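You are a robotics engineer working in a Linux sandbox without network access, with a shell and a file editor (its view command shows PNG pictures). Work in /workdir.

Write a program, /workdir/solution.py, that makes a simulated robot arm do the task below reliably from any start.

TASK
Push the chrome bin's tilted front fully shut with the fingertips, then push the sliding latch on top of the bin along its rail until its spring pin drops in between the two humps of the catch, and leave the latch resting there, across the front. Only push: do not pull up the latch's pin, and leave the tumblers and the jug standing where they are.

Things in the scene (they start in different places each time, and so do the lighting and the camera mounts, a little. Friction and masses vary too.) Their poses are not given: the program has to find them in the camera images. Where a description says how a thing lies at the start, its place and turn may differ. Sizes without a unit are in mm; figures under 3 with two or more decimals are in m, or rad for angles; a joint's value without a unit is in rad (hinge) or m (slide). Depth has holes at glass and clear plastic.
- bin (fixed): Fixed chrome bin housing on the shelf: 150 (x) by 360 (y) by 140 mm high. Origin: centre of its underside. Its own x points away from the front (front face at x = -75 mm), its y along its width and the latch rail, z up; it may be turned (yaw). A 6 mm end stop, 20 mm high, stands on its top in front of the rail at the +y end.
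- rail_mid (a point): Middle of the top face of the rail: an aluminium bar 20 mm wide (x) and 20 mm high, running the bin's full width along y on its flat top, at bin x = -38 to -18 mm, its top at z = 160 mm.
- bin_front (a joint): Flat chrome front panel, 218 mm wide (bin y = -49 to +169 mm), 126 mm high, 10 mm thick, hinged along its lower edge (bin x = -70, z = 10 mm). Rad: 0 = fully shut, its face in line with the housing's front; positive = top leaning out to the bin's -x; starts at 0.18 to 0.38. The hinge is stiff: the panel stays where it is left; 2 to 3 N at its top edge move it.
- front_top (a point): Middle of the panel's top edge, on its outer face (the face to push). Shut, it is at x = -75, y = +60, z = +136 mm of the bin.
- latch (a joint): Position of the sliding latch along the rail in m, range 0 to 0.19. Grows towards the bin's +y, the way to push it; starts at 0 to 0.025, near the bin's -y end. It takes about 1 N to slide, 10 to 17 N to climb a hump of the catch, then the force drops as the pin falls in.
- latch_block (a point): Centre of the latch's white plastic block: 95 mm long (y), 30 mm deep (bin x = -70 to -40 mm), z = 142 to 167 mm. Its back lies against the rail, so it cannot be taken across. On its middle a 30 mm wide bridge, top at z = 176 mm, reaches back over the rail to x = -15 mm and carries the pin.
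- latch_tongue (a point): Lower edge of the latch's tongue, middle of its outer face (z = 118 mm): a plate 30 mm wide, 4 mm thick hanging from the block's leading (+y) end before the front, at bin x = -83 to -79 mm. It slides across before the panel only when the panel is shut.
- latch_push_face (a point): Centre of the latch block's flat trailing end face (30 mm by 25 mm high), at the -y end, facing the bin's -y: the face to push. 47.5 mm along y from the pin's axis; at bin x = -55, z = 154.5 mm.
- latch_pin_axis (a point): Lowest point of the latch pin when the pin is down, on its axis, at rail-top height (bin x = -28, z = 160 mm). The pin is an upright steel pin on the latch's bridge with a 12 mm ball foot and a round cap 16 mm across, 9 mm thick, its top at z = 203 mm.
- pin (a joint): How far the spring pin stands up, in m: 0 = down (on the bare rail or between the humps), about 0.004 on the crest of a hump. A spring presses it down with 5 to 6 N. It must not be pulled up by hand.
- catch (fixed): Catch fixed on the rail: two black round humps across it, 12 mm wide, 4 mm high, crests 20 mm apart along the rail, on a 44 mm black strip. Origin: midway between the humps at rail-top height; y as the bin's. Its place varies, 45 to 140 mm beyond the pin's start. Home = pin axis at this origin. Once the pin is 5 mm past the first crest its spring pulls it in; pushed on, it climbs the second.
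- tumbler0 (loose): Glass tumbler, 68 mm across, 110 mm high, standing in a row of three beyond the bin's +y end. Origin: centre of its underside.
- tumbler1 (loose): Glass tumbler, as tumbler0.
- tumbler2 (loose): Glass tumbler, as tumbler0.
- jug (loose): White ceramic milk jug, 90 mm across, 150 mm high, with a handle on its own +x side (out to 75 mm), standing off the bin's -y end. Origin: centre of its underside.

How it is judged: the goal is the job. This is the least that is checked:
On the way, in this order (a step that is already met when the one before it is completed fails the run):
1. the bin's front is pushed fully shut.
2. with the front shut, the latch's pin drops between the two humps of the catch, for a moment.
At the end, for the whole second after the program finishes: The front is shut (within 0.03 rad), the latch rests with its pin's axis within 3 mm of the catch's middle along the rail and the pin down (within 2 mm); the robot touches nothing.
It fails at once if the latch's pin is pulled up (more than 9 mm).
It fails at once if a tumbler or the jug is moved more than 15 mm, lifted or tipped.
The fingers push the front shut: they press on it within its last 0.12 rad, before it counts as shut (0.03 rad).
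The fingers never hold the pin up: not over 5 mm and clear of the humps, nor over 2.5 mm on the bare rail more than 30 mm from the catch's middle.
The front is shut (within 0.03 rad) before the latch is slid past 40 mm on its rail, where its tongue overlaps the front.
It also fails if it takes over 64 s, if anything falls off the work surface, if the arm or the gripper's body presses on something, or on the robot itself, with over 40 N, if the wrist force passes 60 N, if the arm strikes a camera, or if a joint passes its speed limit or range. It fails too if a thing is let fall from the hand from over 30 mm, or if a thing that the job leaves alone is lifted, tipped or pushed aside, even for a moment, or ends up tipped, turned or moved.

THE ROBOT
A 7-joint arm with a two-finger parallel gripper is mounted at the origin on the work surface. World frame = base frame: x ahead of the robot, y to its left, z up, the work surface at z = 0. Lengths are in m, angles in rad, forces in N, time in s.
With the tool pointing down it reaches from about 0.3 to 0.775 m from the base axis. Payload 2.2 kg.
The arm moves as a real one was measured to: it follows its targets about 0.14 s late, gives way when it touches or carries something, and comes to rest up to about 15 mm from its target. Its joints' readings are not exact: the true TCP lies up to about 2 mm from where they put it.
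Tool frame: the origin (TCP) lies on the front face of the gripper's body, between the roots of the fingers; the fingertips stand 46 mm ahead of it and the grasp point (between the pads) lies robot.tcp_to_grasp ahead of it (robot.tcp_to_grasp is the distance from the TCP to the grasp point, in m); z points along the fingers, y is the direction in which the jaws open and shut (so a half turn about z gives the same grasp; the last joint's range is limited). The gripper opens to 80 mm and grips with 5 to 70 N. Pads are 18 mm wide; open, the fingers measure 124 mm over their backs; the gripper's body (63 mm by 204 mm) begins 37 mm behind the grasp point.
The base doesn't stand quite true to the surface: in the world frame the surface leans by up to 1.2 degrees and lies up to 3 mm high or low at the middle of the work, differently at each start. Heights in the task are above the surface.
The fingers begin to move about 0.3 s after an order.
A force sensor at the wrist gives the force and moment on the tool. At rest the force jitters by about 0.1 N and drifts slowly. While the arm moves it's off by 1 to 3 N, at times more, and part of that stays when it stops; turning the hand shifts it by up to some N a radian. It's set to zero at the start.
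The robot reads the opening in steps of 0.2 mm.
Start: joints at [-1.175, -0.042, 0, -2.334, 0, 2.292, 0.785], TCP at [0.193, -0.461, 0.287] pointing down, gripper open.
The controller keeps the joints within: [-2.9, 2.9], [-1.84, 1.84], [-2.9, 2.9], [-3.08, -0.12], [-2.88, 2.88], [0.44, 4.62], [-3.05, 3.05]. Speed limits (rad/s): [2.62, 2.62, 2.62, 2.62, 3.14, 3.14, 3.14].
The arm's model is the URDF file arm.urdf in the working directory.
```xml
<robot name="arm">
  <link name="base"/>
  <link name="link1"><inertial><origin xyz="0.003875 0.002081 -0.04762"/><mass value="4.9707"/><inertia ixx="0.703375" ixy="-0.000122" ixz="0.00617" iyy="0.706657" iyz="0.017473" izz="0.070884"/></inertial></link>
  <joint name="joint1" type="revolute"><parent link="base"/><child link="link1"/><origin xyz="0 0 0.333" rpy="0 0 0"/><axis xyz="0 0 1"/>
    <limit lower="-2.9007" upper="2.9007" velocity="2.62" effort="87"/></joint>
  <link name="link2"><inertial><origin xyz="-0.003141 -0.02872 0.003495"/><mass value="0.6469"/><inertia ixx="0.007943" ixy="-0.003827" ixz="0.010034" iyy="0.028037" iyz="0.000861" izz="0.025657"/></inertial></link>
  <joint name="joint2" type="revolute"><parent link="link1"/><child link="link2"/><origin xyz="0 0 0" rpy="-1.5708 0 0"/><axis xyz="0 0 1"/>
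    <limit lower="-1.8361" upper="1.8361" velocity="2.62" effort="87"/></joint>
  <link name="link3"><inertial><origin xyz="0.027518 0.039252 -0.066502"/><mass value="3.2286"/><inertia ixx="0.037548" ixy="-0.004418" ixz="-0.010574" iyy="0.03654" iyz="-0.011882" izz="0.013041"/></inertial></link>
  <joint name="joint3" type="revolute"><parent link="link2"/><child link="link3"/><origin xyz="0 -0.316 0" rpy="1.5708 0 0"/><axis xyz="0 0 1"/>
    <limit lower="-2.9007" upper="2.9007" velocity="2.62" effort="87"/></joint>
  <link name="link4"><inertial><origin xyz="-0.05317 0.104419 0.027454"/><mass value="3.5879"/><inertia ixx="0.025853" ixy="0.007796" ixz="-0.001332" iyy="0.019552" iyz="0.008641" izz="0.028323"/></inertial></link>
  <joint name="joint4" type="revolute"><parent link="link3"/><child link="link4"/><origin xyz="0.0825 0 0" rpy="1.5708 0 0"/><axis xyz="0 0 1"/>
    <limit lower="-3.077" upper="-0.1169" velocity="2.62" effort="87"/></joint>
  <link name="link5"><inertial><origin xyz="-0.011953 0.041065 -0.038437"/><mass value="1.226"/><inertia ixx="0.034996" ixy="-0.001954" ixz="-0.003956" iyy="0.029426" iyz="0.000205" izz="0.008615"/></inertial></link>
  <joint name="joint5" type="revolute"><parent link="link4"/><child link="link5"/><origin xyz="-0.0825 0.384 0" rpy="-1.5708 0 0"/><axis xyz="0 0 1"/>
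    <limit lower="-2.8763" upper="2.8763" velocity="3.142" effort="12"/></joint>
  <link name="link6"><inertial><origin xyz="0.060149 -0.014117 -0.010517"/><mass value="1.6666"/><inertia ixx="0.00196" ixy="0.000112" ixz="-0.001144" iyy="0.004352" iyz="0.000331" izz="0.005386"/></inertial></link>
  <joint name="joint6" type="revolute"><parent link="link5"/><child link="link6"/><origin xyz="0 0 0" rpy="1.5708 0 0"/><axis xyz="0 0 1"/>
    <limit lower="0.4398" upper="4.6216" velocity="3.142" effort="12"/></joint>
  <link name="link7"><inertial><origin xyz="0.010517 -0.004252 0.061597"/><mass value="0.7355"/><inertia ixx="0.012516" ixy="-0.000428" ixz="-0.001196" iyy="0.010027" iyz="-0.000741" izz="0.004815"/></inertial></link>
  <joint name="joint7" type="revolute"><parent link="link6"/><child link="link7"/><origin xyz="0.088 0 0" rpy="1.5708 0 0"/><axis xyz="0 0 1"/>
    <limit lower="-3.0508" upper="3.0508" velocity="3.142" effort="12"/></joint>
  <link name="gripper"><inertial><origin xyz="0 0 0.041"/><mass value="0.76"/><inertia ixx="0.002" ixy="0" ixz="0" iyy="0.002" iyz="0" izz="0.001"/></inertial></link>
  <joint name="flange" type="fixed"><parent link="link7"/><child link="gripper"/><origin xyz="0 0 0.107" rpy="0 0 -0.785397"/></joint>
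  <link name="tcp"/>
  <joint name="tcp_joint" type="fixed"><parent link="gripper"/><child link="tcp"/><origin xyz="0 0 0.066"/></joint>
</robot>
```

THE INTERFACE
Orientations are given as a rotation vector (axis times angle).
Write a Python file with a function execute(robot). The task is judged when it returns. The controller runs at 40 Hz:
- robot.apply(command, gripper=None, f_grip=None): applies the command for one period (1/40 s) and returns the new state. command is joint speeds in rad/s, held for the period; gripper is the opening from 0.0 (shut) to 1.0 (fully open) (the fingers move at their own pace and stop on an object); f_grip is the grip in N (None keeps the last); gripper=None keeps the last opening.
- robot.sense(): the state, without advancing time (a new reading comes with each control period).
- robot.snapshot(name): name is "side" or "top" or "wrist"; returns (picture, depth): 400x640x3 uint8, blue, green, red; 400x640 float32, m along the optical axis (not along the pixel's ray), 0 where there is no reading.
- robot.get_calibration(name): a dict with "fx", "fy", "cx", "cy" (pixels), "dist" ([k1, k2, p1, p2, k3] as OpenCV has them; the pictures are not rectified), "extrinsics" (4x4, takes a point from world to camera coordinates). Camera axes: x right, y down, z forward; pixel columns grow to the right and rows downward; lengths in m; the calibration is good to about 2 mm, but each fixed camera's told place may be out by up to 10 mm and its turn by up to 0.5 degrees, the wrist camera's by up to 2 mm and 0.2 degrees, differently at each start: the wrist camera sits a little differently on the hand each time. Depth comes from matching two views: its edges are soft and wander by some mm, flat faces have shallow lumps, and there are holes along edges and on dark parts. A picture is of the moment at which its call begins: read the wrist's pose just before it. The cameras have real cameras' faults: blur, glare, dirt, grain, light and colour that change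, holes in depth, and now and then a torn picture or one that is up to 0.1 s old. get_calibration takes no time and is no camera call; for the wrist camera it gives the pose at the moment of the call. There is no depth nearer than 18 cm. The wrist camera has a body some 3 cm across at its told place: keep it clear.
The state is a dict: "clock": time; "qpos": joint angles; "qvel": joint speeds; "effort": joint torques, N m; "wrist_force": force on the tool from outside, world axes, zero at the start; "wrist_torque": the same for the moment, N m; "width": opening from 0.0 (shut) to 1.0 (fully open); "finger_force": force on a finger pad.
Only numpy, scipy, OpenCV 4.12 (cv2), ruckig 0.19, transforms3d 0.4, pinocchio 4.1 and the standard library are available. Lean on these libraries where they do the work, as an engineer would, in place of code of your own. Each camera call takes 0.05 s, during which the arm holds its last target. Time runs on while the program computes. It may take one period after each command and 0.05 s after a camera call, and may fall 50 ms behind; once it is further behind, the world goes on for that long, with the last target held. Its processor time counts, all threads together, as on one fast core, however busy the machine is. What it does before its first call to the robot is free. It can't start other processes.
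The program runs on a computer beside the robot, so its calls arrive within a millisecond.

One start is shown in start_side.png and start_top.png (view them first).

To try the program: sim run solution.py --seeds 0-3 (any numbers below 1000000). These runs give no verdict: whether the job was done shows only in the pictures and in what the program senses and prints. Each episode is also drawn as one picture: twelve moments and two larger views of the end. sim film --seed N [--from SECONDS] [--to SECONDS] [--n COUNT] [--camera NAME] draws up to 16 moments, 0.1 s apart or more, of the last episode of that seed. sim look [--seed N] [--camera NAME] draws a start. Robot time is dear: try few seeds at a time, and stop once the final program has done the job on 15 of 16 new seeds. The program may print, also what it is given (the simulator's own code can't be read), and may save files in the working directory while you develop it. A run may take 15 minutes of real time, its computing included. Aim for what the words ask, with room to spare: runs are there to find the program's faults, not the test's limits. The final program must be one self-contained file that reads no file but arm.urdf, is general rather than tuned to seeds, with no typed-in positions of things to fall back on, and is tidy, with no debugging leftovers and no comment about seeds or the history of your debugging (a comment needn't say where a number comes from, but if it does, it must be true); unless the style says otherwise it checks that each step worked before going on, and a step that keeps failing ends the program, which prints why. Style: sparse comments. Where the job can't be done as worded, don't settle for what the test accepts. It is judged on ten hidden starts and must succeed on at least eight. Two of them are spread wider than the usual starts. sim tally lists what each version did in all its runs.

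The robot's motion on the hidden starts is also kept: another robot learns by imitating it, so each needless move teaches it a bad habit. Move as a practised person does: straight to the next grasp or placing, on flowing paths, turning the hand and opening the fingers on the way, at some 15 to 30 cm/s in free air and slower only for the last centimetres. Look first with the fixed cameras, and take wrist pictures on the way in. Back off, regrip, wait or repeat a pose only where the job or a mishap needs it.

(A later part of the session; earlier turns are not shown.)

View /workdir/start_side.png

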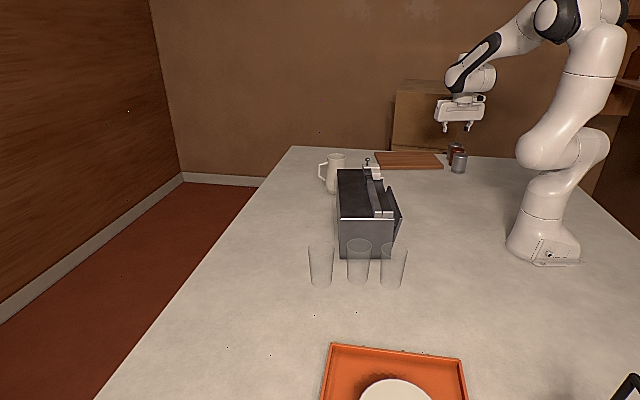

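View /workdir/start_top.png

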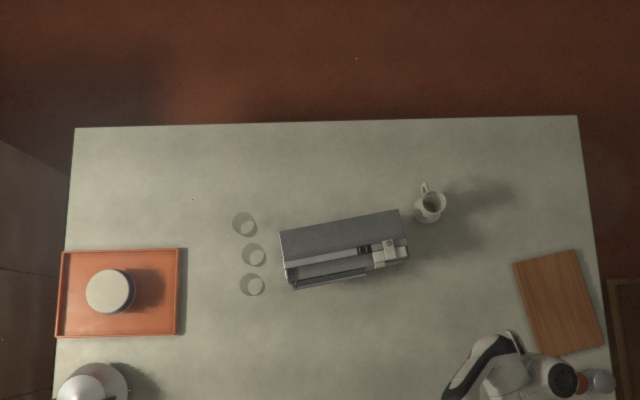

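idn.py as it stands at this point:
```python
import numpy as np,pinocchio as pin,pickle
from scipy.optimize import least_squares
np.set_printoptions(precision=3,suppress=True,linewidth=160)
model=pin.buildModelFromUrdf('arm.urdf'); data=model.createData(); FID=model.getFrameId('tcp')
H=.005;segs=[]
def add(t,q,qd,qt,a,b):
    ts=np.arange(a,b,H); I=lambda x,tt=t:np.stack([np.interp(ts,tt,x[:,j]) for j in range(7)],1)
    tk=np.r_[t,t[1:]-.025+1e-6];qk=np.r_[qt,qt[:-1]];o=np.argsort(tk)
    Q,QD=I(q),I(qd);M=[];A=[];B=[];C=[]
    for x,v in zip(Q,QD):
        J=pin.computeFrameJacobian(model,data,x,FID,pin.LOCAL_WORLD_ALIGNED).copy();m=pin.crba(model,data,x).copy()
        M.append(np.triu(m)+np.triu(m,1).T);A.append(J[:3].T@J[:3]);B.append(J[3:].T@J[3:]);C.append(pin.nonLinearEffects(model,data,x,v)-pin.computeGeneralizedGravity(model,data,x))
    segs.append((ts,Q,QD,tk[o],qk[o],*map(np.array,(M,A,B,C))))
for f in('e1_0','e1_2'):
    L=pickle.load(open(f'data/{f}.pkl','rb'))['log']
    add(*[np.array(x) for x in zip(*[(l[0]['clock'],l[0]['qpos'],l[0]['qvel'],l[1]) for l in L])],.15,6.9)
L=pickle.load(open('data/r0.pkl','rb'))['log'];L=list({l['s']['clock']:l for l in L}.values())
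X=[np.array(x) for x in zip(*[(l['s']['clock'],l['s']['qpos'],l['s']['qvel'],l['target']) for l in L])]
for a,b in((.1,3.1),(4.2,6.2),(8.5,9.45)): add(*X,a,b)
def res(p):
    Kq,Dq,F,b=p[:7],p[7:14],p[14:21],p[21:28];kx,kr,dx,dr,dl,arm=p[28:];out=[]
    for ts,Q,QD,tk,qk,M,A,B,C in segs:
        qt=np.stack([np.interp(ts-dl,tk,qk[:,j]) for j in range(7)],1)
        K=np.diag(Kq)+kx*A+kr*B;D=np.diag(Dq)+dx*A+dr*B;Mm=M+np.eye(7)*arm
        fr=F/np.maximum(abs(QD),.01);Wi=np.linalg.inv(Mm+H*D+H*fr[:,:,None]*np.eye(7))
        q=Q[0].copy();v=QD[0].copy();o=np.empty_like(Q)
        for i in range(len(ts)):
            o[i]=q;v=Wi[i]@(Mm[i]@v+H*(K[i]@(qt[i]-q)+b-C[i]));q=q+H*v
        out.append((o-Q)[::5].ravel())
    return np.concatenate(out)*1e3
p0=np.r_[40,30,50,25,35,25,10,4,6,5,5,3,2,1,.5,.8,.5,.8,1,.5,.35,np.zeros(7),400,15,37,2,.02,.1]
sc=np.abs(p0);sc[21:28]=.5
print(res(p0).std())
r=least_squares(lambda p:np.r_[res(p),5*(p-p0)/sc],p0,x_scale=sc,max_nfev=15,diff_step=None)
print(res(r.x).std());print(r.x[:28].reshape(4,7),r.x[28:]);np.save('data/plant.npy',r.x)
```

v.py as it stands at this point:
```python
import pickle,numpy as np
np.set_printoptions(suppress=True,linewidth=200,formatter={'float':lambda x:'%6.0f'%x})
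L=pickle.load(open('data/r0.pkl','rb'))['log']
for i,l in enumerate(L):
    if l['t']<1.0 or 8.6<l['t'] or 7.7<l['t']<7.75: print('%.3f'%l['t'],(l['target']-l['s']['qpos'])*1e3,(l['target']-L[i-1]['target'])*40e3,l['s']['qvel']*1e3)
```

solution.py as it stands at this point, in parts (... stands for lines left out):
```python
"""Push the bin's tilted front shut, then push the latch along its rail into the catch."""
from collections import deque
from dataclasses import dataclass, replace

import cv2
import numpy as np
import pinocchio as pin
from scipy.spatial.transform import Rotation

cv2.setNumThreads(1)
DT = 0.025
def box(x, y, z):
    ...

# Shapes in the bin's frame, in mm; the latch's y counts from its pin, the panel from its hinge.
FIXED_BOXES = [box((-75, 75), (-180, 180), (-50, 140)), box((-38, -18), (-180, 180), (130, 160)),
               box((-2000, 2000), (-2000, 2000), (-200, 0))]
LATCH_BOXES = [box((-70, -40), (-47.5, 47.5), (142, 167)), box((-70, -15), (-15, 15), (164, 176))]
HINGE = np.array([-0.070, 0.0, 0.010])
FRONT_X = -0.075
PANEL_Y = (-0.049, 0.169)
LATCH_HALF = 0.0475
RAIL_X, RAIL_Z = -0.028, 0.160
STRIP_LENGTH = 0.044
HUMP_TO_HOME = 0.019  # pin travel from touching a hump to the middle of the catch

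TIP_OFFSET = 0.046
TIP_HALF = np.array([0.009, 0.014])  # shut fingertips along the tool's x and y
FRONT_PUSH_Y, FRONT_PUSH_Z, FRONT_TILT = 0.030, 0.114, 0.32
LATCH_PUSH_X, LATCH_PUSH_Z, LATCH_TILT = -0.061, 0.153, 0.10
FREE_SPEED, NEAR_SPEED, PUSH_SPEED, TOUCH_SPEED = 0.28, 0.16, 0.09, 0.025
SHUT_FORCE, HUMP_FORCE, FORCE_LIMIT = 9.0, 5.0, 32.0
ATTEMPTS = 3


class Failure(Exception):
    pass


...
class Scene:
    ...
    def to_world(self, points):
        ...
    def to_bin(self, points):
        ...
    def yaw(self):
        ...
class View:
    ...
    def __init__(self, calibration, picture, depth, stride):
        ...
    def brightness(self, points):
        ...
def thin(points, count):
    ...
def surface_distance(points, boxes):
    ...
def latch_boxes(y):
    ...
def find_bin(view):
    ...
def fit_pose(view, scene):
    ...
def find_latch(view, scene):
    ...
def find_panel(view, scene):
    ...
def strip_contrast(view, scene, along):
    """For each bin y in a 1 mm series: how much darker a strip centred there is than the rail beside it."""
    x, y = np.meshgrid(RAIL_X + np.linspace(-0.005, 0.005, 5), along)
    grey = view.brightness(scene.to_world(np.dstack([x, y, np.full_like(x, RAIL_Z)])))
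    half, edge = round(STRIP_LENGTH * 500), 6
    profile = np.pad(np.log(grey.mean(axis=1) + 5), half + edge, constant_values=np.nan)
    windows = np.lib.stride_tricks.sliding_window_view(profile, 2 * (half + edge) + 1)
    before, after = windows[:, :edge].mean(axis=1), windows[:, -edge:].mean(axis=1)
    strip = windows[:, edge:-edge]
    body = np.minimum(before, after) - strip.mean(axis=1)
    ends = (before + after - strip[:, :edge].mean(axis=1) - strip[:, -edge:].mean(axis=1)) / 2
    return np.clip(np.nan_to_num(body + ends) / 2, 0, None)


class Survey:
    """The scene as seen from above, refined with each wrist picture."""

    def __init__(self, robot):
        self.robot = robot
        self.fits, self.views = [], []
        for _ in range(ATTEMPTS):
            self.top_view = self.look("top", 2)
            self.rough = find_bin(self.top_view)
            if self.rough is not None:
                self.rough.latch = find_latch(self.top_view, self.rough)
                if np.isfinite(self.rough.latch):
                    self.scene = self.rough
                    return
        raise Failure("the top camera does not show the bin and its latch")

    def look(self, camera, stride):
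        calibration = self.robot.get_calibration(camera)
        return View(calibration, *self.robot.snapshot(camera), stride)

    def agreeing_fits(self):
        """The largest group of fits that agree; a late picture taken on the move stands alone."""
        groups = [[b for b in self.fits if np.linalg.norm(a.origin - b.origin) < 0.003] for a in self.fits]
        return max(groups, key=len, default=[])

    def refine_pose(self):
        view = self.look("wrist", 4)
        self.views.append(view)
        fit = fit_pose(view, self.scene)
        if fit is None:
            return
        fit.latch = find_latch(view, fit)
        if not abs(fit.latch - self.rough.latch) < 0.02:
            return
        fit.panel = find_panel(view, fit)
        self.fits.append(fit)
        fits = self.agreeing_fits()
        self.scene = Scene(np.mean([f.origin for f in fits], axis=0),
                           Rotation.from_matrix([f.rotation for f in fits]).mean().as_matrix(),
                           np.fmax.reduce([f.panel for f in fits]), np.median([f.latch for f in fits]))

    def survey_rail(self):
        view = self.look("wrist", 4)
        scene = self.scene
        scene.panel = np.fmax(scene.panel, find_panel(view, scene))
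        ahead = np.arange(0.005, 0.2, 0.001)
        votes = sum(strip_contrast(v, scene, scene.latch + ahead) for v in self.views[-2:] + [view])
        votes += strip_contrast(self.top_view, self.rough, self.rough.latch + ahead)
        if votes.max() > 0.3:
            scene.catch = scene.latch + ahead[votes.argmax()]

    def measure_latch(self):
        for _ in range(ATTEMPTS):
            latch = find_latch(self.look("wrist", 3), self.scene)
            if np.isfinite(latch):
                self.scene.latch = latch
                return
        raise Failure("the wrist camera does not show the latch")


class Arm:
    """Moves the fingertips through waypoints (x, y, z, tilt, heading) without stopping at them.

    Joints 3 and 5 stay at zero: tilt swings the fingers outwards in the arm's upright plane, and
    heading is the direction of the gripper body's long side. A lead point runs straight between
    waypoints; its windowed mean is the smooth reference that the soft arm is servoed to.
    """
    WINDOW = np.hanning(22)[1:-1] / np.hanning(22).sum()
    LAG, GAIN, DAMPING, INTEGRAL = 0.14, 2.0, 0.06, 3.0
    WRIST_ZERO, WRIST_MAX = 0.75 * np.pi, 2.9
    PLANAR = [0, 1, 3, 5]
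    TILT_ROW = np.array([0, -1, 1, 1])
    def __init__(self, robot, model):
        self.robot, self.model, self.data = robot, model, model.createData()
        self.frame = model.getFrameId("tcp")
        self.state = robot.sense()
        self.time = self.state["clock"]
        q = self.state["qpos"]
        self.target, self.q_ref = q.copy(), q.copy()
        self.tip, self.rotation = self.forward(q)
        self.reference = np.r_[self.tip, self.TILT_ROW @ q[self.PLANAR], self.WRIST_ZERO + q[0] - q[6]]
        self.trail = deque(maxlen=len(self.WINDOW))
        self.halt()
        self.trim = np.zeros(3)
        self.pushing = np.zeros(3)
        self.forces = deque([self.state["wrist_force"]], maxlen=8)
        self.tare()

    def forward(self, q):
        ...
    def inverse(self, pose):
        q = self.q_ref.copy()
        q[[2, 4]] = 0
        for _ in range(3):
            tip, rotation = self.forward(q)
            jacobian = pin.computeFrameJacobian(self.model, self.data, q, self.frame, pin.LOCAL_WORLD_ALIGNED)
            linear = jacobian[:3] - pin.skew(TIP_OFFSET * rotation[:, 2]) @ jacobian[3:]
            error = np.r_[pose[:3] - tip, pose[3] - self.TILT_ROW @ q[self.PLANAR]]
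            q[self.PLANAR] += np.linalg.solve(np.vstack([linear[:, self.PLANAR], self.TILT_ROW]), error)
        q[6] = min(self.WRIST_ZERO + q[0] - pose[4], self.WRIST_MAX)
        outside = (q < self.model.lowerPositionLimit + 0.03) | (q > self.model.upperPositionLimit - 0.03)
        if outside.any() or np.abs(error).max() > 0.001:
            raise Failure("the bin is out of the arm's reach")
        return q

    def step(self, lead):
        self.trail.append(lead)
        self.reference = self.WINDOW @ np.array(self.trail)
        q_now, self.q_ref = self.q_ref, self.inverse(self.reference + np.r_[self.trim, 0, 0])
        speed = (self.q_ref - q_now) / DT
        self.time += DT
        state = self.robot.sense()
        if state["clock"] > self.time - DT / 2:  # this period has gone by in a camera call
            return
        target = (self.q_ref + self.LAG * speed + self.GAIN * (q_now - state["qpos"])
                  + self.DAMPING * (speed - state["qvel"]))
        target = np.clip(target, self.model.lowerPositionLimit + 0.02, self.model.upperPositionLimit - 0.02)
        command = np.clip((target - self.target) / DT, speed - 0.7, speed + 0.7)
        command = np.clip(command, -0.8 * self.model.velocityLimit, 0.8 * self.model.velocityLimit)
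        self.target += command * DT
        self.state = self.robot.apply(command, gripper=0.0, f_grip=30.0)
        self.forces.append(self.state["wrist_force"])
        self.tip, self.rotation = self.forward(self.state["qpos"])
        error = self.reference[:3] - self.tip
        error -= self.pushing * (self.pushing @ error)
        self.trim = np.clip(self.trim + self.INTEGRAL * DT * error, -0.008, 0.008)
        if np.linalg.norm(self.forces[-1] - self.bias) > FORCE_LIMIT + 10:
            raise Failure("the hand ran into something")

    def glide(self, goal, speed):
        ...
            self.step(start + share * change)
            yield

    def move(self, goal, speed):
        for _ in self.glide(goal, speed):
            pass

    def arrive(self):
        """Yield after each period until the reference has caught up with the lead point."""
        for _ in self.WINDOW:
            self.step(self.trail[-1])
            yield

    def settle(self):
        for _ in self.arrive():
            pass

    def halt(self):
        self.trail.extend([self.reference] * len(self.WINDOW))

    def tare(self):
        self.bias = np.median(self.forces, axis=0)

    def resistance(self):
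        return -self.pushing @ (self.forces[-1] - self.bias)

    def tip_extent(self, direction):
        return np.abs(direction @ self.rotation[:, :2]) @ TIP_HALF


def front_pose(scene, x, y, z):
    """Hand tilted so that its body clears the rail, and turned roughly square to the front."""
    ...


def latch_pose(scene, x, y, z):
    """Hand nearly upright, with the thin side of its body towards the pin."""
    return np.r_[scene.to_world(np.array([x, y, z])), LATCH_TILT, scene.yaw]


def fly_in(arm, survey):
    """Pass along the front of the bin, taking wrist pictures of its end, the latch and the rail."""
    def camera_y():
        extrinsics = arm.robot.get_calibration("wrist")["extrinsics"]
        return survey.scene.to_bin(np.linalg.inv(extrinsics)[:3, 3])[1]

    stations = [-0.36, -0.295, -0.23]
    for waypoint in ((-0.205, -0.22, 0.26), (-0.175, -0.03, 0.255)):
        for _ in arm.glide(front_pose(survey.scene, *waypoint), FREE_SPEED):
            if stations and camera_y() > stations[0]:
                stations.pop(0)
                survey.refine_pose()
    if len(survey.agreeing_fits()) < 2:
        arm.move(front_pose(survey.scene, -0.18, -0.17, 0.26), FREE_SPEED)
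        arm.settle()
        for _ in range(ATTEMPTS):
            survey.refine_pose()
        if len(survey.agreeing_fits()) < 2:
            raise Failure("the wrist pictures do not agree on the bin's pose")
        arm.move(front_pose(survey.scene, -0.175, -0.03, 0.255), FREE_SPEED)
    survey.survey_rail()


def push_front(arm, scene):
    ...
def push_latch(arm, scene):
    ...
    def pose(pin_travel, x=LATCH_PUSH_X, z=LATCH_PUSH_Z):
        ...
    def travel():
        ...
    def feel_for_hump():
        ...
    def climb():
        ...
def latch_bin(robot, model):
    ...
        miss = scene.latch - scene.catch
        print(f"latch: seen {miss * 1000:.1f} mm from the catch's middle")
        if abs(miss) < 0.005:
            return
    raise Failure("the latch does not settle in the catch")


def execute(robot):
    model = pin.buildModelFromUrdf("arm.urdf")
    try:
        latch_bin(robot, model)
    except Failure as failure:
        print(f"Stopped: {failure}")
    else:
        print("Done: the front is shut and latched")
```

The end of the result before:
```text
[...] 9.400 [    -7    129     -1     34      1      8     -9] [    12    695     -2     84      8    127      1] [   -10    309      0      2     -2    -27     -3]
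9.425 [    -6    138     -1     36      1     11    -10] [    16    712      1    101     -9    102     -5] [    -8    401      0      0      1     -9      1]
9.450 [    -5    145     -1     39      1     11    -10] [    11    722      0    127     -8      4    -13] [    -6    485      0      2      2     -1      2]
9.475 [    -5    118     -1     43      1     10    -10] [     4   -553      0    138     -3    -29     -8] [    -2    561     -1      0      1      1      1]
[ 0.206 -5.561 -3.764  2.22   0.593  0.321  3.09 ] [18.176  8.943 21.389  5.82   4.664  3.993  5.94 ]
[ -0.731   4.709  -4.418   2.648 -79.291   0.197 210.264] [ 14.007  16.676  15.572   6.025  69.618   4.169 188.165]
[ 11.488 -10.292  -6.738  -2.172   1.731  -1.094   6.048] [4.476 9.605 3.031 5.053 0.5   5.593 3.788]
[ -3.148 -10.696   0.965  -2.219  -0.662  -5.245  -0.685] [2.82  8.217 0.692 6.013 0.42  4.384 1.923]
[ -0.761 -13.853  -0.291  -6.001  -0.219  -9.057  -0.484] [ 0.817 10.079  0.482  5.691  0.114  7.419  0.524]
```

```bash
cd /workdir; sed -i "s/for f in('e1_0','e1_2')/for f in('e1_0',)/; s/diff_step=None/bounds=(np.r_[p0[:21]*.2,-2*np.ones(7),np.zeros(6)],np.inf)/" idn.py; OMP_NUM_THREADS=1 python3 idn.py
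```

```text
10.343626525836235
2.722519604889388
[[21.239 21.519 30.34  17.504 53.578 28.672 16.804]
 [ 2.807  4.514  3.785  3.483  4.639  2.82   1.778]
 [ 0.511  1.252  0.793  0.628  1.912  0.63   0.627]
 [ 0.365  0.442  0.732 -0.076  0.003  0.08  -0.147]] [348.195  19.767  38.313   2.801   0.011   0.097]
```

```bash
cd /workdir; python3 - <<'E'
s=open('solution.py').read()
s=s.replace('''    WINDOW = np.hanning(22)[1:-1] / np.hanning(22).sum()
    LAG, GAIN, DAMPING, INTEGRAL = 0.14, 2.0, 0.06, 3.0
''','''    WINDOW = np.hanning(24)[1:-1] / np.hanning(24).sum()
    LAG, INERTIA = 0.14, np.array([0.012, 0.018, 0, 0.010, 0, 0, 0])
    GAIN, DAMPING, INTEGRAL = 2.0, np.array([0.15, 0.2, 0.15, 0.15, 0.05, 0.05, 0.05]), 2.0
''')
s=s.replace('''        self.target, self.q_ref = q.copy(), q.copy()
''','''        self.target, self.q_ref = q.copy(), q.copy()
        self.speed, self.backlog = np.zeros(7), np.zeros(7)
''')
a=s.index('        speed = (self.q_ref - q_now) / DT'); b=s.index('        self.target += command * DT')
s=s[:a]+'''        speed = (self.q_ref - q_now) / DT
        acceleration, self.speed = (speed - self.speed) / DT, speed
        self.time += DT
        state = self.robot.sense()
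        if state["clock"] > self.time - DT / 2:  # this period went by in a camera call: catch up gradually
            self.backlog += speed * DT
            return
        self.backlog *= 0.6
        target = (self.q_ref - self.backlog + self.LAG * speed + self.INERTIA * acceleration
                  + self.GAIN * (q_now - state["qpos"]) + self.DAMPING * (speed - state["qvel"]))
        target = np.clip(target, self.model.lowerPositionLimit + 0.02, self.model.upperPositionLimit - 0.02)
        limit = 0.9 * self.model.velocityLimit
        command = np.clip((target - self.target) / DT, -limit, limit)
'''+s[b:]
open('solution.py','w').write(s)
E
cat > mock.py <<'E'
import solution as S,numpy as np,pinocchio as pin,pickle
np.set_printoptions(suppress=True,linewidth=200,precision=1)
p=np.load('data/plant.npy');model=pin.buildModelFromUrdf('arm.urdf');data=model.createData();FID=model.getFrameId('tcp')
class R:
    def __init__(s,sc,mu,extra=0):
        s.q=np.array([-1.175,-.042,0,-2.334,0,2.292,.785]);s.v=np.zeros(7);s.qt=s.q.copy();s.t=0;s.h=[s.q.copy()]*20;s.f=np.zeros(3);s.sc=sc;s.mu=mu;s.log=[];s.extra=extra;s.lat=sc.latch;s.catch=sc.catch;s.rng=np.random.default_rng(0);s.mx=-1;s.read();s.fm=0
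    def read(s): s.st=dict(clock=s.t,qpos=s.q+s.rng.normal(0,3e-5,7),qvel=s.v+s.rng.normal(0,.0015,7),wrist_force=s.f.copy())
    def sense(s): return s.st
    def apply(s,c,**k):
        H=.0025;Kq,Dq,F,b=p[:7],p[7:14],p[14:21],p[21:28];kx,kr,dx,dr,dl,arm=p[28:]
        for i in range(10):
            s.qt=s.qt+c*H;s.h.append(s.qt);qt=s.h[-1-int((dl+s.extra)/H)]
            J=pin.computeFrameJacobian(model,data,s.q,FID,pin.LOCAL_WORLD_ALIGNED).copy();T=data.oMf[FID].copy();m=pin.crba(model,data,s.q);M=np.triu(m)+np.triu(m,1).T+arm*np.eye(7)
            r=T.rotation[:,2]*.046;tip=T.translation+r;Jt=J[:3]-pin.skew(r)@J[3:];x,y,z=s.sc.to_bin(tip);f=np.zeros(3)
            if z<.13 and x>-.089: f[0]=-(x+.089)*1e4
            if z<.165 and x>-.07:
                y+=.0565;d=s.lat-s.catch;need=1
                for c0 in(-.01,.01):
                    if abs(d-c0)<.00917: need+=5.7*np.tan(np.arcsin((c0-d)/.0125)+s.mu)
                pen=max(0,y-s.lat)*1.5e4
                if pen>need: s.lat+=min((pen-need)/1.5e4,.001)
                f[1]=-max(0,min(pen,max(need,0)));s.mx=max(s.mx,y-s.catch)
            s.f=s.sc.rotation@f;s.fm=max(s.fm,abs(f[1]))
            A=J[:3].T@J[:3];B=J[3:].T@J[3:];K=np.diag(Kq)+kx*A+kr*B;D=np.diag(Dq)+dx*A+dr*B+np.diag(F/np.maximum(abs(s.v),.004))
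            s.v=np.linalg.solve(M+H*D,M@s.v+H*(K@(qt-s.q)+b*min(1,s.t)+Jt.T@s.f));s.q=s.q+H*s.v
        s.t+=.025;s.read();s.log.append((c,Jt@s.v));return s.st
def run(mu=.36,extra=0,show=False,**kw):
    for k,v in kw.items(): setattr(S.Arm,k,v)
    sc=S.Scene(**pickle.load(open('data/r0.pkl','rb'))['scene']);sc.latch=-.12
    r=R(sc,mu,extra);arm=S.Arm(r,model);E=[];st=arm.step
    def step(l): st(l);E.append(np.r_[sc.to_bin(arm.tip),(arm.tip-arm.reference[:3])@sc.rotation,arm.pushing.any()])
    arm.step=step;S.print=lambda *a:0
    for w in((-0.205,-0.22,0.26),(-0.175,-0.03,0.255)): arm.move(S.front_pose(sc,*w),S.FREE_SPEED)
    S.push_front(arm,sc);S.push_latch(arm,sc);E=np.array(E);fr=E[:,6]==0;C=np.array([l[0] for l in r.log]);V=np.linalg.norm([l[1] for l in r.log],axis=1)
    print(kw if 0 else '', 'err max',abs(E[fr,3:6]).max(0)*1e3,'rms %.1f'%(np.sqrt((E[fr,3:6]**2).sum(1).mean())*1e3),'cmd %.2f dcmd %.3f vmax %.2f over %.1f F %.1f T %.1f'%(abs(C).max(),np.diff(C,axis=0).std(),V.max(),r.mx*1e3,r.fm,r.t))
    if show:
        for i in range(0,len(E),3): print(i*.025,E[i]*1e3,V[i]*1e3,C[i])
if __name__=='__main__':
    base=np.array([1,1.3,1,1,.33,.33,.33]);I=np.array([0.012, 0.018, 0, 0.010, 0, 0, 0])
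    for g,d,ii,ki in((2,.06,0,3),(2,.15,0,2),(2,.15,1,2),(2,.22,1,2),(1.5,.15,1,2),(1.5,.15,0,2),(1.5,.15,.5,2),(1.5,.22,.5,2),(1,.1,1,2)):
        print(g,d,ii,ki)
        for mu,ex in((.2,0),(.42,0),(.42,.015)): run(mu,ex,GAIN=g,DAMPING=base*d,INERTIA=I*ii,INTEGRAL=ki)
E
OMP_NUM_THREADS=1 python3 mock.py
```

```text
2 0.06 0 3
 err max [7.9 7.  8.1] rms 4.1 cmd 1.48 dcmd 0.048 vmax 0.36 over -0.1 F 10.3 T 9.6
 err max [7.9 7.  8.4] rms 4.2 cmd 1.49 dcmd 0.048 vmax 0.36 over 1.9 F 17.6 T 9.8
 err max [ 9.3  8.9 10.5] rms 5.2 cmd 1.69 dcmd 0.059 vmax 0.39 over 2.8 F 17.8 T 9.8
2 0.15 0 2
 err max [6.7 5.9 6.2] rms 3.6 cmd 1.25 dcmd 0.053 vmax 0.32 over -1.0 F 10.3 T 9.7
 err max [6.8 5.9 6.2] rms 3.6 cmd 1.33 dcmd 0.052 vmax 0.32 over -0.0 F 17.7 T 9.8
 err max [8.3 7.3 7.5] rms 4.1 cmd 1.51 dcmd 0.057 vmax 0.33 over 0.6 F 17.6 T 9.8
2 0.15 1 2
 err max [6.6 2.9 3. ] rms 3.0 cmd 2.16 dcmd 0.126 vmax 0.28 over -1.3 F 10.3 T 9.8
 err max [6.6 2.9 3. ] rms 3.0 cmd 2.16 dcmd 0.124 vmax 0.28 over -0.8 F 17.6 T 9.9
 err max [8.2 4.2 2.9] rms 3.3 cmd 2.25 dcmd 0.125 vmax 0.29 over -0.5 F 17.6 T 9.9
2 0.22 1 2
 err max [5.8 2.3 3.2] rms 2.9 cmd 2.31 dcmd 0.137 vmax 0.28 over -1.2 F 10.2 T 9.8
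 err max [5.8 2.3 3.2] rms 2.9 cmd 2.31 dcmd 0.135 vmax 0.28 over -1.2 F 17.5 T 9.9
 err max [7.2 3.3 3. ] rms 3.2 cmd 2.35 dcmd 0.138 vmax 0.28 over -1.2 F 17.7 T 9.9
1.5 0.15 1 2
 err max [7.4 3.2 3.6] rms 3.5 cmd 2.16 dcmd 0.124 vmax 0.29 over -1.4 F 10.3 T 9.9
 err max [7.4 3.2 3.4] rms 3.5 cmd 2.16 dcmd 0.121 vmax 0.29 over -4.3 F 17.5 T 10.2
 err max [9.1 4.5 3.3] rms 3.8 cmd 2.21 dcmd 0.122 vmax 0.29 over -2.1 F 17.6 T 10.1
1.5 0.15 0 2
 err max [7.6 6.4 6.8] rms 4.1 cmd 1.24 dcmd 0.051 vmax 0.32 over -0.6 F 10.2 T 9.8
 err max [7.6 6.4 6.9] rms 4.1 cmd 1.24 dcmd 0.049 vmax 0.32 over -0.7 F 17.5 T 10.1
 err max [9.1 8.  8.2] rms 4.6 cmd 1.38 dcmd 0.052 vmax 0.33 over -0.8 F 17.7 T 10.1
1.5 0.15 0.5 2
 err max [7.5 4.8 3.6] rms 3.5 cmd 1.50 dcmd 0.083 vmax 0.30 over -1.1 F 10.3 T 9.8
 err max [7.6 4.8 3.6] rms 3.5 cmd 1.50 dcmd 0.081 vmax 0.30 over -1.4 F 17.7 T 10.1
 err max [9.1 6.2 4.6] rms 3.9 cmd 1.49 dcmd 0.081 vmax 0.31 over -1.3 F 17.7 T 10.1
1.5 0.22 0.5 2
 err max [6.6 3.9 2.8] rms 3.3 cmd 1.82 dcmd 0.096 vmax 0.29 over -1.2 F 10.3 T 9.9
 err max [6.6 3.9 2.8] rms 3.3 cmd 1.82 dcmd 0.094 vmax 0.29 over -2.7 F 17.6 T 10.1
 err max [7.9 5.  3.5] rms 3.6 cmd 1.95 dcmd 0.098 vmax 0.30 over -1.7 F 17.4 T 10.1
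1 0.1 1 2
 err max [9.5 4.2 4.1] rms 4.4 cmd 2.09 dcmd 0.118 vmax 0.29 over -1.4 F 10.3 T 10.1
 err max [8.7 5.4 3.7] rms 4.4 cmd 2.09 dcmd 0.119 vmax 0.29 over -18.2 F 14.1 T 10.4
 err max [10.3  5.9  4. ] rms 4.8 cmd 2.11 dcmd 0.119 vmax 0.30 over -18.2 F 14.1 T 10.4
```

```bash
cd /workdir; python3 - <<'E'
s=open('solution.py').read()
def rep(a,b):
    global s
    assert s.count(a)==1,a
    s=s.replace(a,b)
rep('''    LAG, INERTIA = 0.14, np.array([0.012, 0.018, 0, 0.010, 0, 0, 0])
    GAIN, DAMPING, INTEGRAL = 2.0, np.array([0.15, 0.2, 0.15, 0.15, 0.05, 0.05, 0.05]), 2.0
''','''    LAG, GAIN, INTEGRAL = 0.14, 2.0, 2.0
    DAMPING = np.array([0.18, 0.25, 0.18, 0.18, 0.06, 0.06, 0.06])
''')
rep('self.speed, self.backlog = np.zeros(7), np.zeros(7)','self.backlog, self.tip_speed = np.zeros(7), 0.0')
rep('        acceleration, self.speed = (speed - self.speed) / DT, speed\n','')
rep(' + self.INERTIA * acceleration','')
rep('''        self.tip, self.rotation = self.forward(self.state["qpos"])
''','''        tip, self.rotation = self.forward(self.state["qpos"])
        self.tip, self.tip_speed = tip, self.pushing @ (tip - self.tip) / DT
''')
rep('''        q[[2, 4]] = 0
''','''        q[[2, 4]] = 0
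        reach = np.hypot(*pose[:2])
        # More tilt stretches the reach; less tilt keeps the elbow from folding shut near the base.
        tilt = np.clip(pose[3], 3 * (reach - 0.73), (reach - 0.32) / 0.22)
''')
rep('pose[3] - self.TILT_ROW','tilt - self.TILT_ROW')
rep('''    def arrive(self):
        """Yield after each period until the reference has caught up with the lead point."""
        for _ in self.WINDOW:
            self.step(self.trail[-1])
            yield

    def settle(self):
        for _ in self.arrive():
            pass
''','''    def settle(self):
        for _ in self.WINDOW:
            self.step(self.trail[-1])
''')
rep('''    def tip_extent''','''    def blocked(self, force):
        return self.resistance() > force and self.tip_speed < STALL_SPEED

    def tip_extent''')
rep('''SHUT_FORCE, HUMP_FORCE, FORCE_LIMIT = 9.0, 5.0, 32.0
''','''STALL_SPEED = 0.008
SHUT_FORCE, HUMP_TOUCH_FORCE, HUMP_CLIMB_FORCE, JAM_FORCE, CRASH_FORCE = 9.0, 5.0, 7.0, 28.0, 36.0
''')
rep('FORCE_LIMIT + 10','CRASH_FORCE')
rep('from dataclasses import dataclass, replace\n','from dataclasses import dataclass, replace\nfrom itertools import chain\n')
rep('if not abs(fit.latch - self.rough.latch) < 0.02:','if not np.isfinite(fit.latch):')
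rep('''    def survey_rail(self):
        view = self.look("wrist", 4)
        scene = self.scene
        scene.panel = np.fmax(scene.panel, find_panel(view, scene))
        ahead = np.arange(0.005, 0.2, 0.001)
        votes = sum(strip_contrast(v, scene, scene.latch + ahead) for v in self.views[-2:] + [view])
''','''    def find_catch(self):
        self.views.append(self.look("wrist", 8))
        scene = self.scene
        ahead = np.arange(0.005, 0.22, 0.001)
        votes = sum(strip_contrast(view, scene, scene.latch + ahead) for view in self.views[-3:])
''')
s=s[:s.index('def fly_in')]+'''def front_standoff(scene):
    """Bin x at which the fingertips are clear of the open panel."""
    angle = scene.panel if np.isfinite(scene.panel) else 0.5
    return FRONT_X - PANEL_HEIGHT * np.sin(angle) - TIP_HALF[1] - 0.022


def fly_in(arm, survey):
    """Pass along the bin to its front panel, taking wrist pictures of its end, the latch and the rail."""
    def route(*waypoints):
        for waypoint in waypoints:
            yield from arm.glide(front_pose(survey.scene, *waypoint), FREE_SPEED)

    def run_until(camera_y, legs):
        for _ in legs:
            camera = np.linalg.inv(arm.robot.get_calibration("wrist")["extrinsics"])[:3, 3]
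            if survey.scene.to_bin(camera)[1] > camera_y:
                return

    beside_end, beside_rail = (-0.205, -0.22, 0.26), (-0.175, -0.04, 0.255)
    legs = route(beside_end, beside_rail)
    for camera_y in (-0.37, -0.30, -0.23):
        run_until(camera_y, legs)
        survey.refine_pose()
    if len(survey.agreeing_fits()) < 2:
        arm.move(front_pose(survey.scene, -0.18, -0.18, 0.26), NEAR_SPEED)
        arm.settle()
        for _ in range(ATTEMPTS):
            survey.refine_pose()
        if len(survey.agreeing_fits()) < 2:
            raise Failure("the wrist pictures do not agree on the bin's pose")
        legs = route(beside_rail)
    legs = chain(legs, route((front_standoff(survey.scene) - 0.008, FRONT_PUSH_Y - 0.01, FRONT_PUSH_Z + 0.025)))
    run_until(-0.135, legs)
    survey.find_catch()
    run_until(np.inf, legs)


def push_front(arm, scene):
    """Push until the panel meets its stop. True if the stop is felt in line with the housing."""
    inward = scene.rotation[:, 0]
    shut = FRONT_X - TIP_HALF[1]
    arm.move(front_pose(scene, front_standoff(scene), FRONT_PUSH_Y, FRONT_PUSH_Z), NEAR_SPEED)
    arm.tare()
    arm.pushing = inward
    arm.move(front_pose(scene, shut - 0.006, FRONT_PUSH_Y, FRONT_PUSH_Z), PUSH_SPEED)
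    gap = np.inf
    for _ in arm.glide(front_pose(scene, shut + 0.025, FRONT_PUSH_Y, FRONT_PUSH_Z), TOUCH_SPEED):
        if arm.blocked(SHUT_FORCE):
            gap = FRONT_X - scene.to_bin(arm.tip)[0] - arm.tip_extent(inward)
            break
    print(f"front: stop felt {gap * 1000:.1f} mm from the housing's face")
    arm.halt()
    arm.move(front_pose(scene, shut - 0.02, FRONT_PUSH_Y, FRONT_PUSH_Z + 0.003), NEAR_SPEED)
    arm.pushing = np.zeros(3)
    arm.move(front_pose(scene, shut - 0.04, FRONT_PUSH_Y - 0.04, FRONT_PUSH_Z + 0.045), FREE_SPEED)
    return abs(gap) < 0.005


def push_latch(arm, scene):
    """Push the latch over one hump and stop short of the other. A latch beyond the catch is pushed back.

    The pictures say where to slow down; the touch of the hump says where to stop.
    """
    sign = -1 if scene.latch > scene.catch else 1
    along = sign * scene.rotation[:, 1]

    def pose(pin_travel, x=LATCH_PUSH_X, z=LATCH_PUSH_Z):
        return latch_pose(scene, x, sign * (pin_travel - LATCH_HALF - TIP_HALF[0]), z)

    def travel():
        return sign * scene.to_bin(arm.tip)[1] + arm.tip_extent(along) + LATCH_HALF

    start, home = sign * scene.latch, sign * scene.catch
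    arm.move(pose(start + 0.015, -0.128, 0.185), FREE_SPEED)
    arm.move(pose(start - 0.026, -0.092, 0.178), NEAR_SPEED)
    arm.move(pose(start - 0.022, z=LATCH_PUSH_Z + 0.002), PUSH_SPEED)
    arm.move(pose(start - 0.012), PUSH_SPEED)
    arm.tare()
    arm.pushing = along
    stroke = chain(arm.glide(pose(max(home - HUMP_TO_HOME - 0.007, start - 0.01)), PUSH_SPEED),
                   arm.glide(pose(home + 0.04), TOUCH_SPEED))
    on_hump, peak = start > home - HUMP_TO_HOME + 0.004, 0.0
    for _ in stroke:
        peak = max(peak, arm.resistance())
        if not on_hump and (arm.blocked(HUMP_TOUCH_FORCE) or peak > HUMP_CLIMB_FORCE + 2):
            print(f"latch: hump felt {(home - travel()) * 1000:.1f} mm before the catch's middle")
            on_hump, home = True, travel() + HUMP_TO_HOME
        if peak > JAM_FORCE or (on_hump and travel() > home - 0.003):
            break
    print(f"latch: pushed with up to {peak:.1f} N")
    if on_hump and HUMP_CLIMB_FORCE < peak < JAM_FORCE:
        scene.catch = sign * home
    arm.halt()
    end = travel()
    arm.move(pose(end - 0.018), NEAR_SPEED)
    arm.pushing = np.zeros(3)
    arm.move(pose(end - 0.05, -0.12, 0.255), FREE_SPEED * 0.8)
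    arm.settle()


def latch_bin(robot, model):
    survey = Survey(robot)
    arm = Arm(robot, model)
    fly_in(arm, survey)
    scene = survey.scene
    if not np.isfinite(scene.catch):
        raise Failure("the catch is not to be seen on the rail")
    if not any(push_front(arm, scene) for _ in range(ATTEMPTS)):
        raise Failure("the front does not shut")
    for _ in range(ATTEMPTS):
        push_latch(arm, scene)
        survey.measure_latch()
        miss = scene.latch - scene.catch
        print(f"latch: seen {miss * 1000:.1f} mm from the catch's middle")
        if abs(miss) < 0.005:
            return
    raise Failure("the latch does not settle in the catch")


'''+s[s.index('def execute'):]
rep('PANEL_Y = (-0.049, 0.169)\n','PANEL_Y, PANEL_HEIGHT = (-0.049, 0.169), 0.126\n')
open('solution.py','w').write(s)
E
cat > clr.py <<'E'
import numpy as np, solution as S
from solution import box
def g(x,y,z): return np.stack(np.meshgrid(x,y,z),-1).reshape(-1,3)
BODY=g(np.linspace(-.0315,.0315,12),np.linspace(-.102,.102,36),[-.046,-.056])
FING=np.vstack([g(np.linspace(-.009-.002*t,.009+.002*t,4),np.linspace(-.014-.008*t,.014+.008*t,6),[-.046*t]) for t in np.linspace(0,1,10)])
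CAM=np.array([.075,0,-.091])+g([-.015,0,.015],[-.026,0,.026],[-.015,.015])
def clear(sc,tip,R,latch):
    fixed=S.FIXED_BOXES[:2];lat=S.latch_boxes(latch)+[(c+[0,latch,0],h) for c,h in(box((-83,-70),(17,48),(118,152)),)];pin=[(c+[0,latch,0],h) for c,h in (box((-36,-20),(-8,8),(170,207)),)]
    W=lambda P:sc.to_bin(tip+P@R.T);d=lambda P,B:S.surface_distance(W(P),B)[0].min()
    return d(BODY,fixed+lat),d(BODY,pin),d(CAM,fixed+lat+pin),d(FING,fixed[1:]+[box((-65,75),(-180,180),(0,140))]),d(FING,lat+pin)
E
cat > t.py <<'E'
from mock import *
import clr,itertools
from scipy.spatial.transform import Rotation
S.print=lambda *a:0
for x,y,yaw in [(.65,0,0)]+list(itertools.product((.50,.75),(-.15,.15),(-.35,.35))):
  for lat,cat,pan in((-.103,-.055,.2),(-.132,.03,.42)):
    sc=S.Scene(np.array([x,y,0]),Rotation.from_euler('z',yaw).as_matrix(),pan,lat,cat);r=R(sc,.42);arm=S.Arm(r,model);E=[];Q=[];st=arm.step
    def step(l):
        st(l);c=list(clr.clear(sc,arm.tip,arm.rotation,r.lat));Q.append(r.q)
        if r.lat>lat or abs(arm.pushing@sc.rotation[:,1])>.5:c[4]=1
        E.append(c)
    arm.step=step
    try:
        for w in((-0.205,-0.22,0.26),(-0.175,-0.04,0.255),(S.front_standoff(sc)-.008,.02,.139)): arm.move(S.front_pose(sc,*w),S.FREE_SPEED)
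        ok=S.push_front(arm,sc);S.push_latch(arm,sc)
    except S.Failure as e: ok=str(e)
    Q=np.array(Q);print(x,y,yaw,ok,np.min(E,0)*1e3,'over %.1f F %.1f q4 %.2f %.2f q7 %.2f cmd %.2f T %.1f'%(r.mx*1e3,r.fm,Q[:,3].min(),Q[:,3].max(),Q[:,6].max(),max(abs(l[0]).max() for l in r.log),r.t))
d=pickle.load(open('data/r0.pkl','rb'));sc=S.Scene(**d['fits'][0]);rng=np.random.default_rng(0)
for a in d['pics'][1:4]:
    v=S.View(*a)
    for mag in(.02,.03,.04):
        n=b=0
        for k in range(30):
            t=rng.uniform(0,7);f=S.fit_pose(v,S.replace(sc,origin=sc.origin+[mag*np.cos(t),mag*np.sin(t),rng.uniform(-.015,.015)],rotation=sc.rotation@pin.exp3(rng.uniform(-1,1,3)*[.01,.01,.05])))
            if f is None:n+=1
            elif np.linalg.norm(f.origin-sc.origin)>.002:b+=1
        print(mag,'none',n,'bad',b)
E
OMP_NUM_THREADS=1 python3 t.py
```

```text
0.65 0 0 True [15.7 14.9 29.2  5.3 22.6] over 1.0 F 17.6 q4 -2.66 -2.06 q7 2.41 cmd 1.26 T 8.7
0.65 0 0 True [15.5 15.1 37.   5.2 22.5] over 1.3 F 17.5 q4 -2.69 -2.02 q7 2.41 cmd 1.21 T 10.3
0.5 -0.15 -0.35 True [14.7 15.  27.1  5.5 23.1] over -0.0 F 17.5 q4 -2.98 -2.33 q7 2.50 cmd 2.83 T 8.1
0.5 -0.15 -0.35 True [14.7 14.9 34.3  5.4 23. ] over 0.4 F 17.6 q4 -2.98 -2.33 q7 2.51 cmd 2.83 T 9.7
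0.5 -0.15 0.35 True [ 9.7 11.4 60.7  5.4 21.5] over 0.3 F 17.5 q4 -2.93 -2.09 q7 2.08 cmd 1.46 T 8.3
0.5 -0.15 0.35 True [ 9.6 12.1 67.2  6.  21.4] over 0.3 F 17.7 q4 -2.98 -1.99 q7 2.08 cmd 2.83 T 9.9
0.5 0.15 -0.35 True [ 9.4 18.1  9.8  6.6 22.4] over -0.6 F 17.5 q4 -2.96 -2.33 q7 2.86 cmd 2.83 T 9.1
0.5 0.15 -0.35 True [ 9.1 13.7 13.1  5.6 22.3] over -0.8 F 17.8 q4 -2.97 -2.33 q7 2.90 cmd 2.83 T 10.7
0.5 0.15 0.35 True [16.2 14.4 30.7  5.3 22.9] over 0.2 F 17.5 q4 -2.98 -2.33 q7 2.35 cmd 2.83 T 8.9
0.5 0.15 0.35 True [16.2 14.3 39.4  5.2 22.7] over -0.1 F 17.5 q4 -2.98 -2.33 q7 2.35 cmd 2.83 T 10.4
0.75 -0.15 -0.35 True [13.3 15.8 24.6  6.7 22.6] over 1.7 F 17.6 q4 -2.44 -1.70 q7 2.58 cmd 1.29 T 8.6
0.75 -0.15 -0.35 True [13.3 16.  31.3  6.1 22.6] over 1.6 F 17.6 q4 -2.44 -1.68 q7 2.59 cmd 1.29 T 10.2
0.75 -0.15 0.35 True [10.7  6.9 53.2  5.9 20.3] over 0.2 F 17.8 q4 -2.33 -1.15 q7 2.09 cmd 2.83 T 9.2
0.75 -0.15 0.35 True [10.5  4.3 63.9  6.5 19.6] over 0.7 F 17.6 q4 -2.33 -1.06 q7 2.09 cmd 2.83 T 10.8
0.75 0.15 -0.35 True [10.1 17.8 10.7  7.  22.4] over 0.9 F 17.6 q4 -2.76 -1.83 q7 2.81 cmd 1.27 T 9.4
0.75 0.15 -0.35 True [10.1 18.  20.8  7.1 22.3] over 0.9 F 17.7 q4 -2.76 -1.69 q7 2.90 cmd 1.30 T 11.0
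0.75 0.15 0.35 True [14.6 14.2 33.3  5.4 22.4] over 1.5 F 17.6 q4 -2.45 -1.39 q7 2.22 cmd 1.27 T 9.5
0.75 0.15 0.35 True [14.7 14.6 43.2  5.5 22.3] over 1.5 F 17.8 q4 -2.45 -1.32 q7 2.22 cmd 1.80 T 11.1
0.02 none 0 bad 0
0.03 none 0 bad 1
0.04 none 0 bad 21
0.02 none 0 bad 0
0.03 none 1 bad 2
0.04 none 6 bad 17
0.02 none 0 bad 0
0.03 none 0 bad 9
0.04 none 6 bad 17
```

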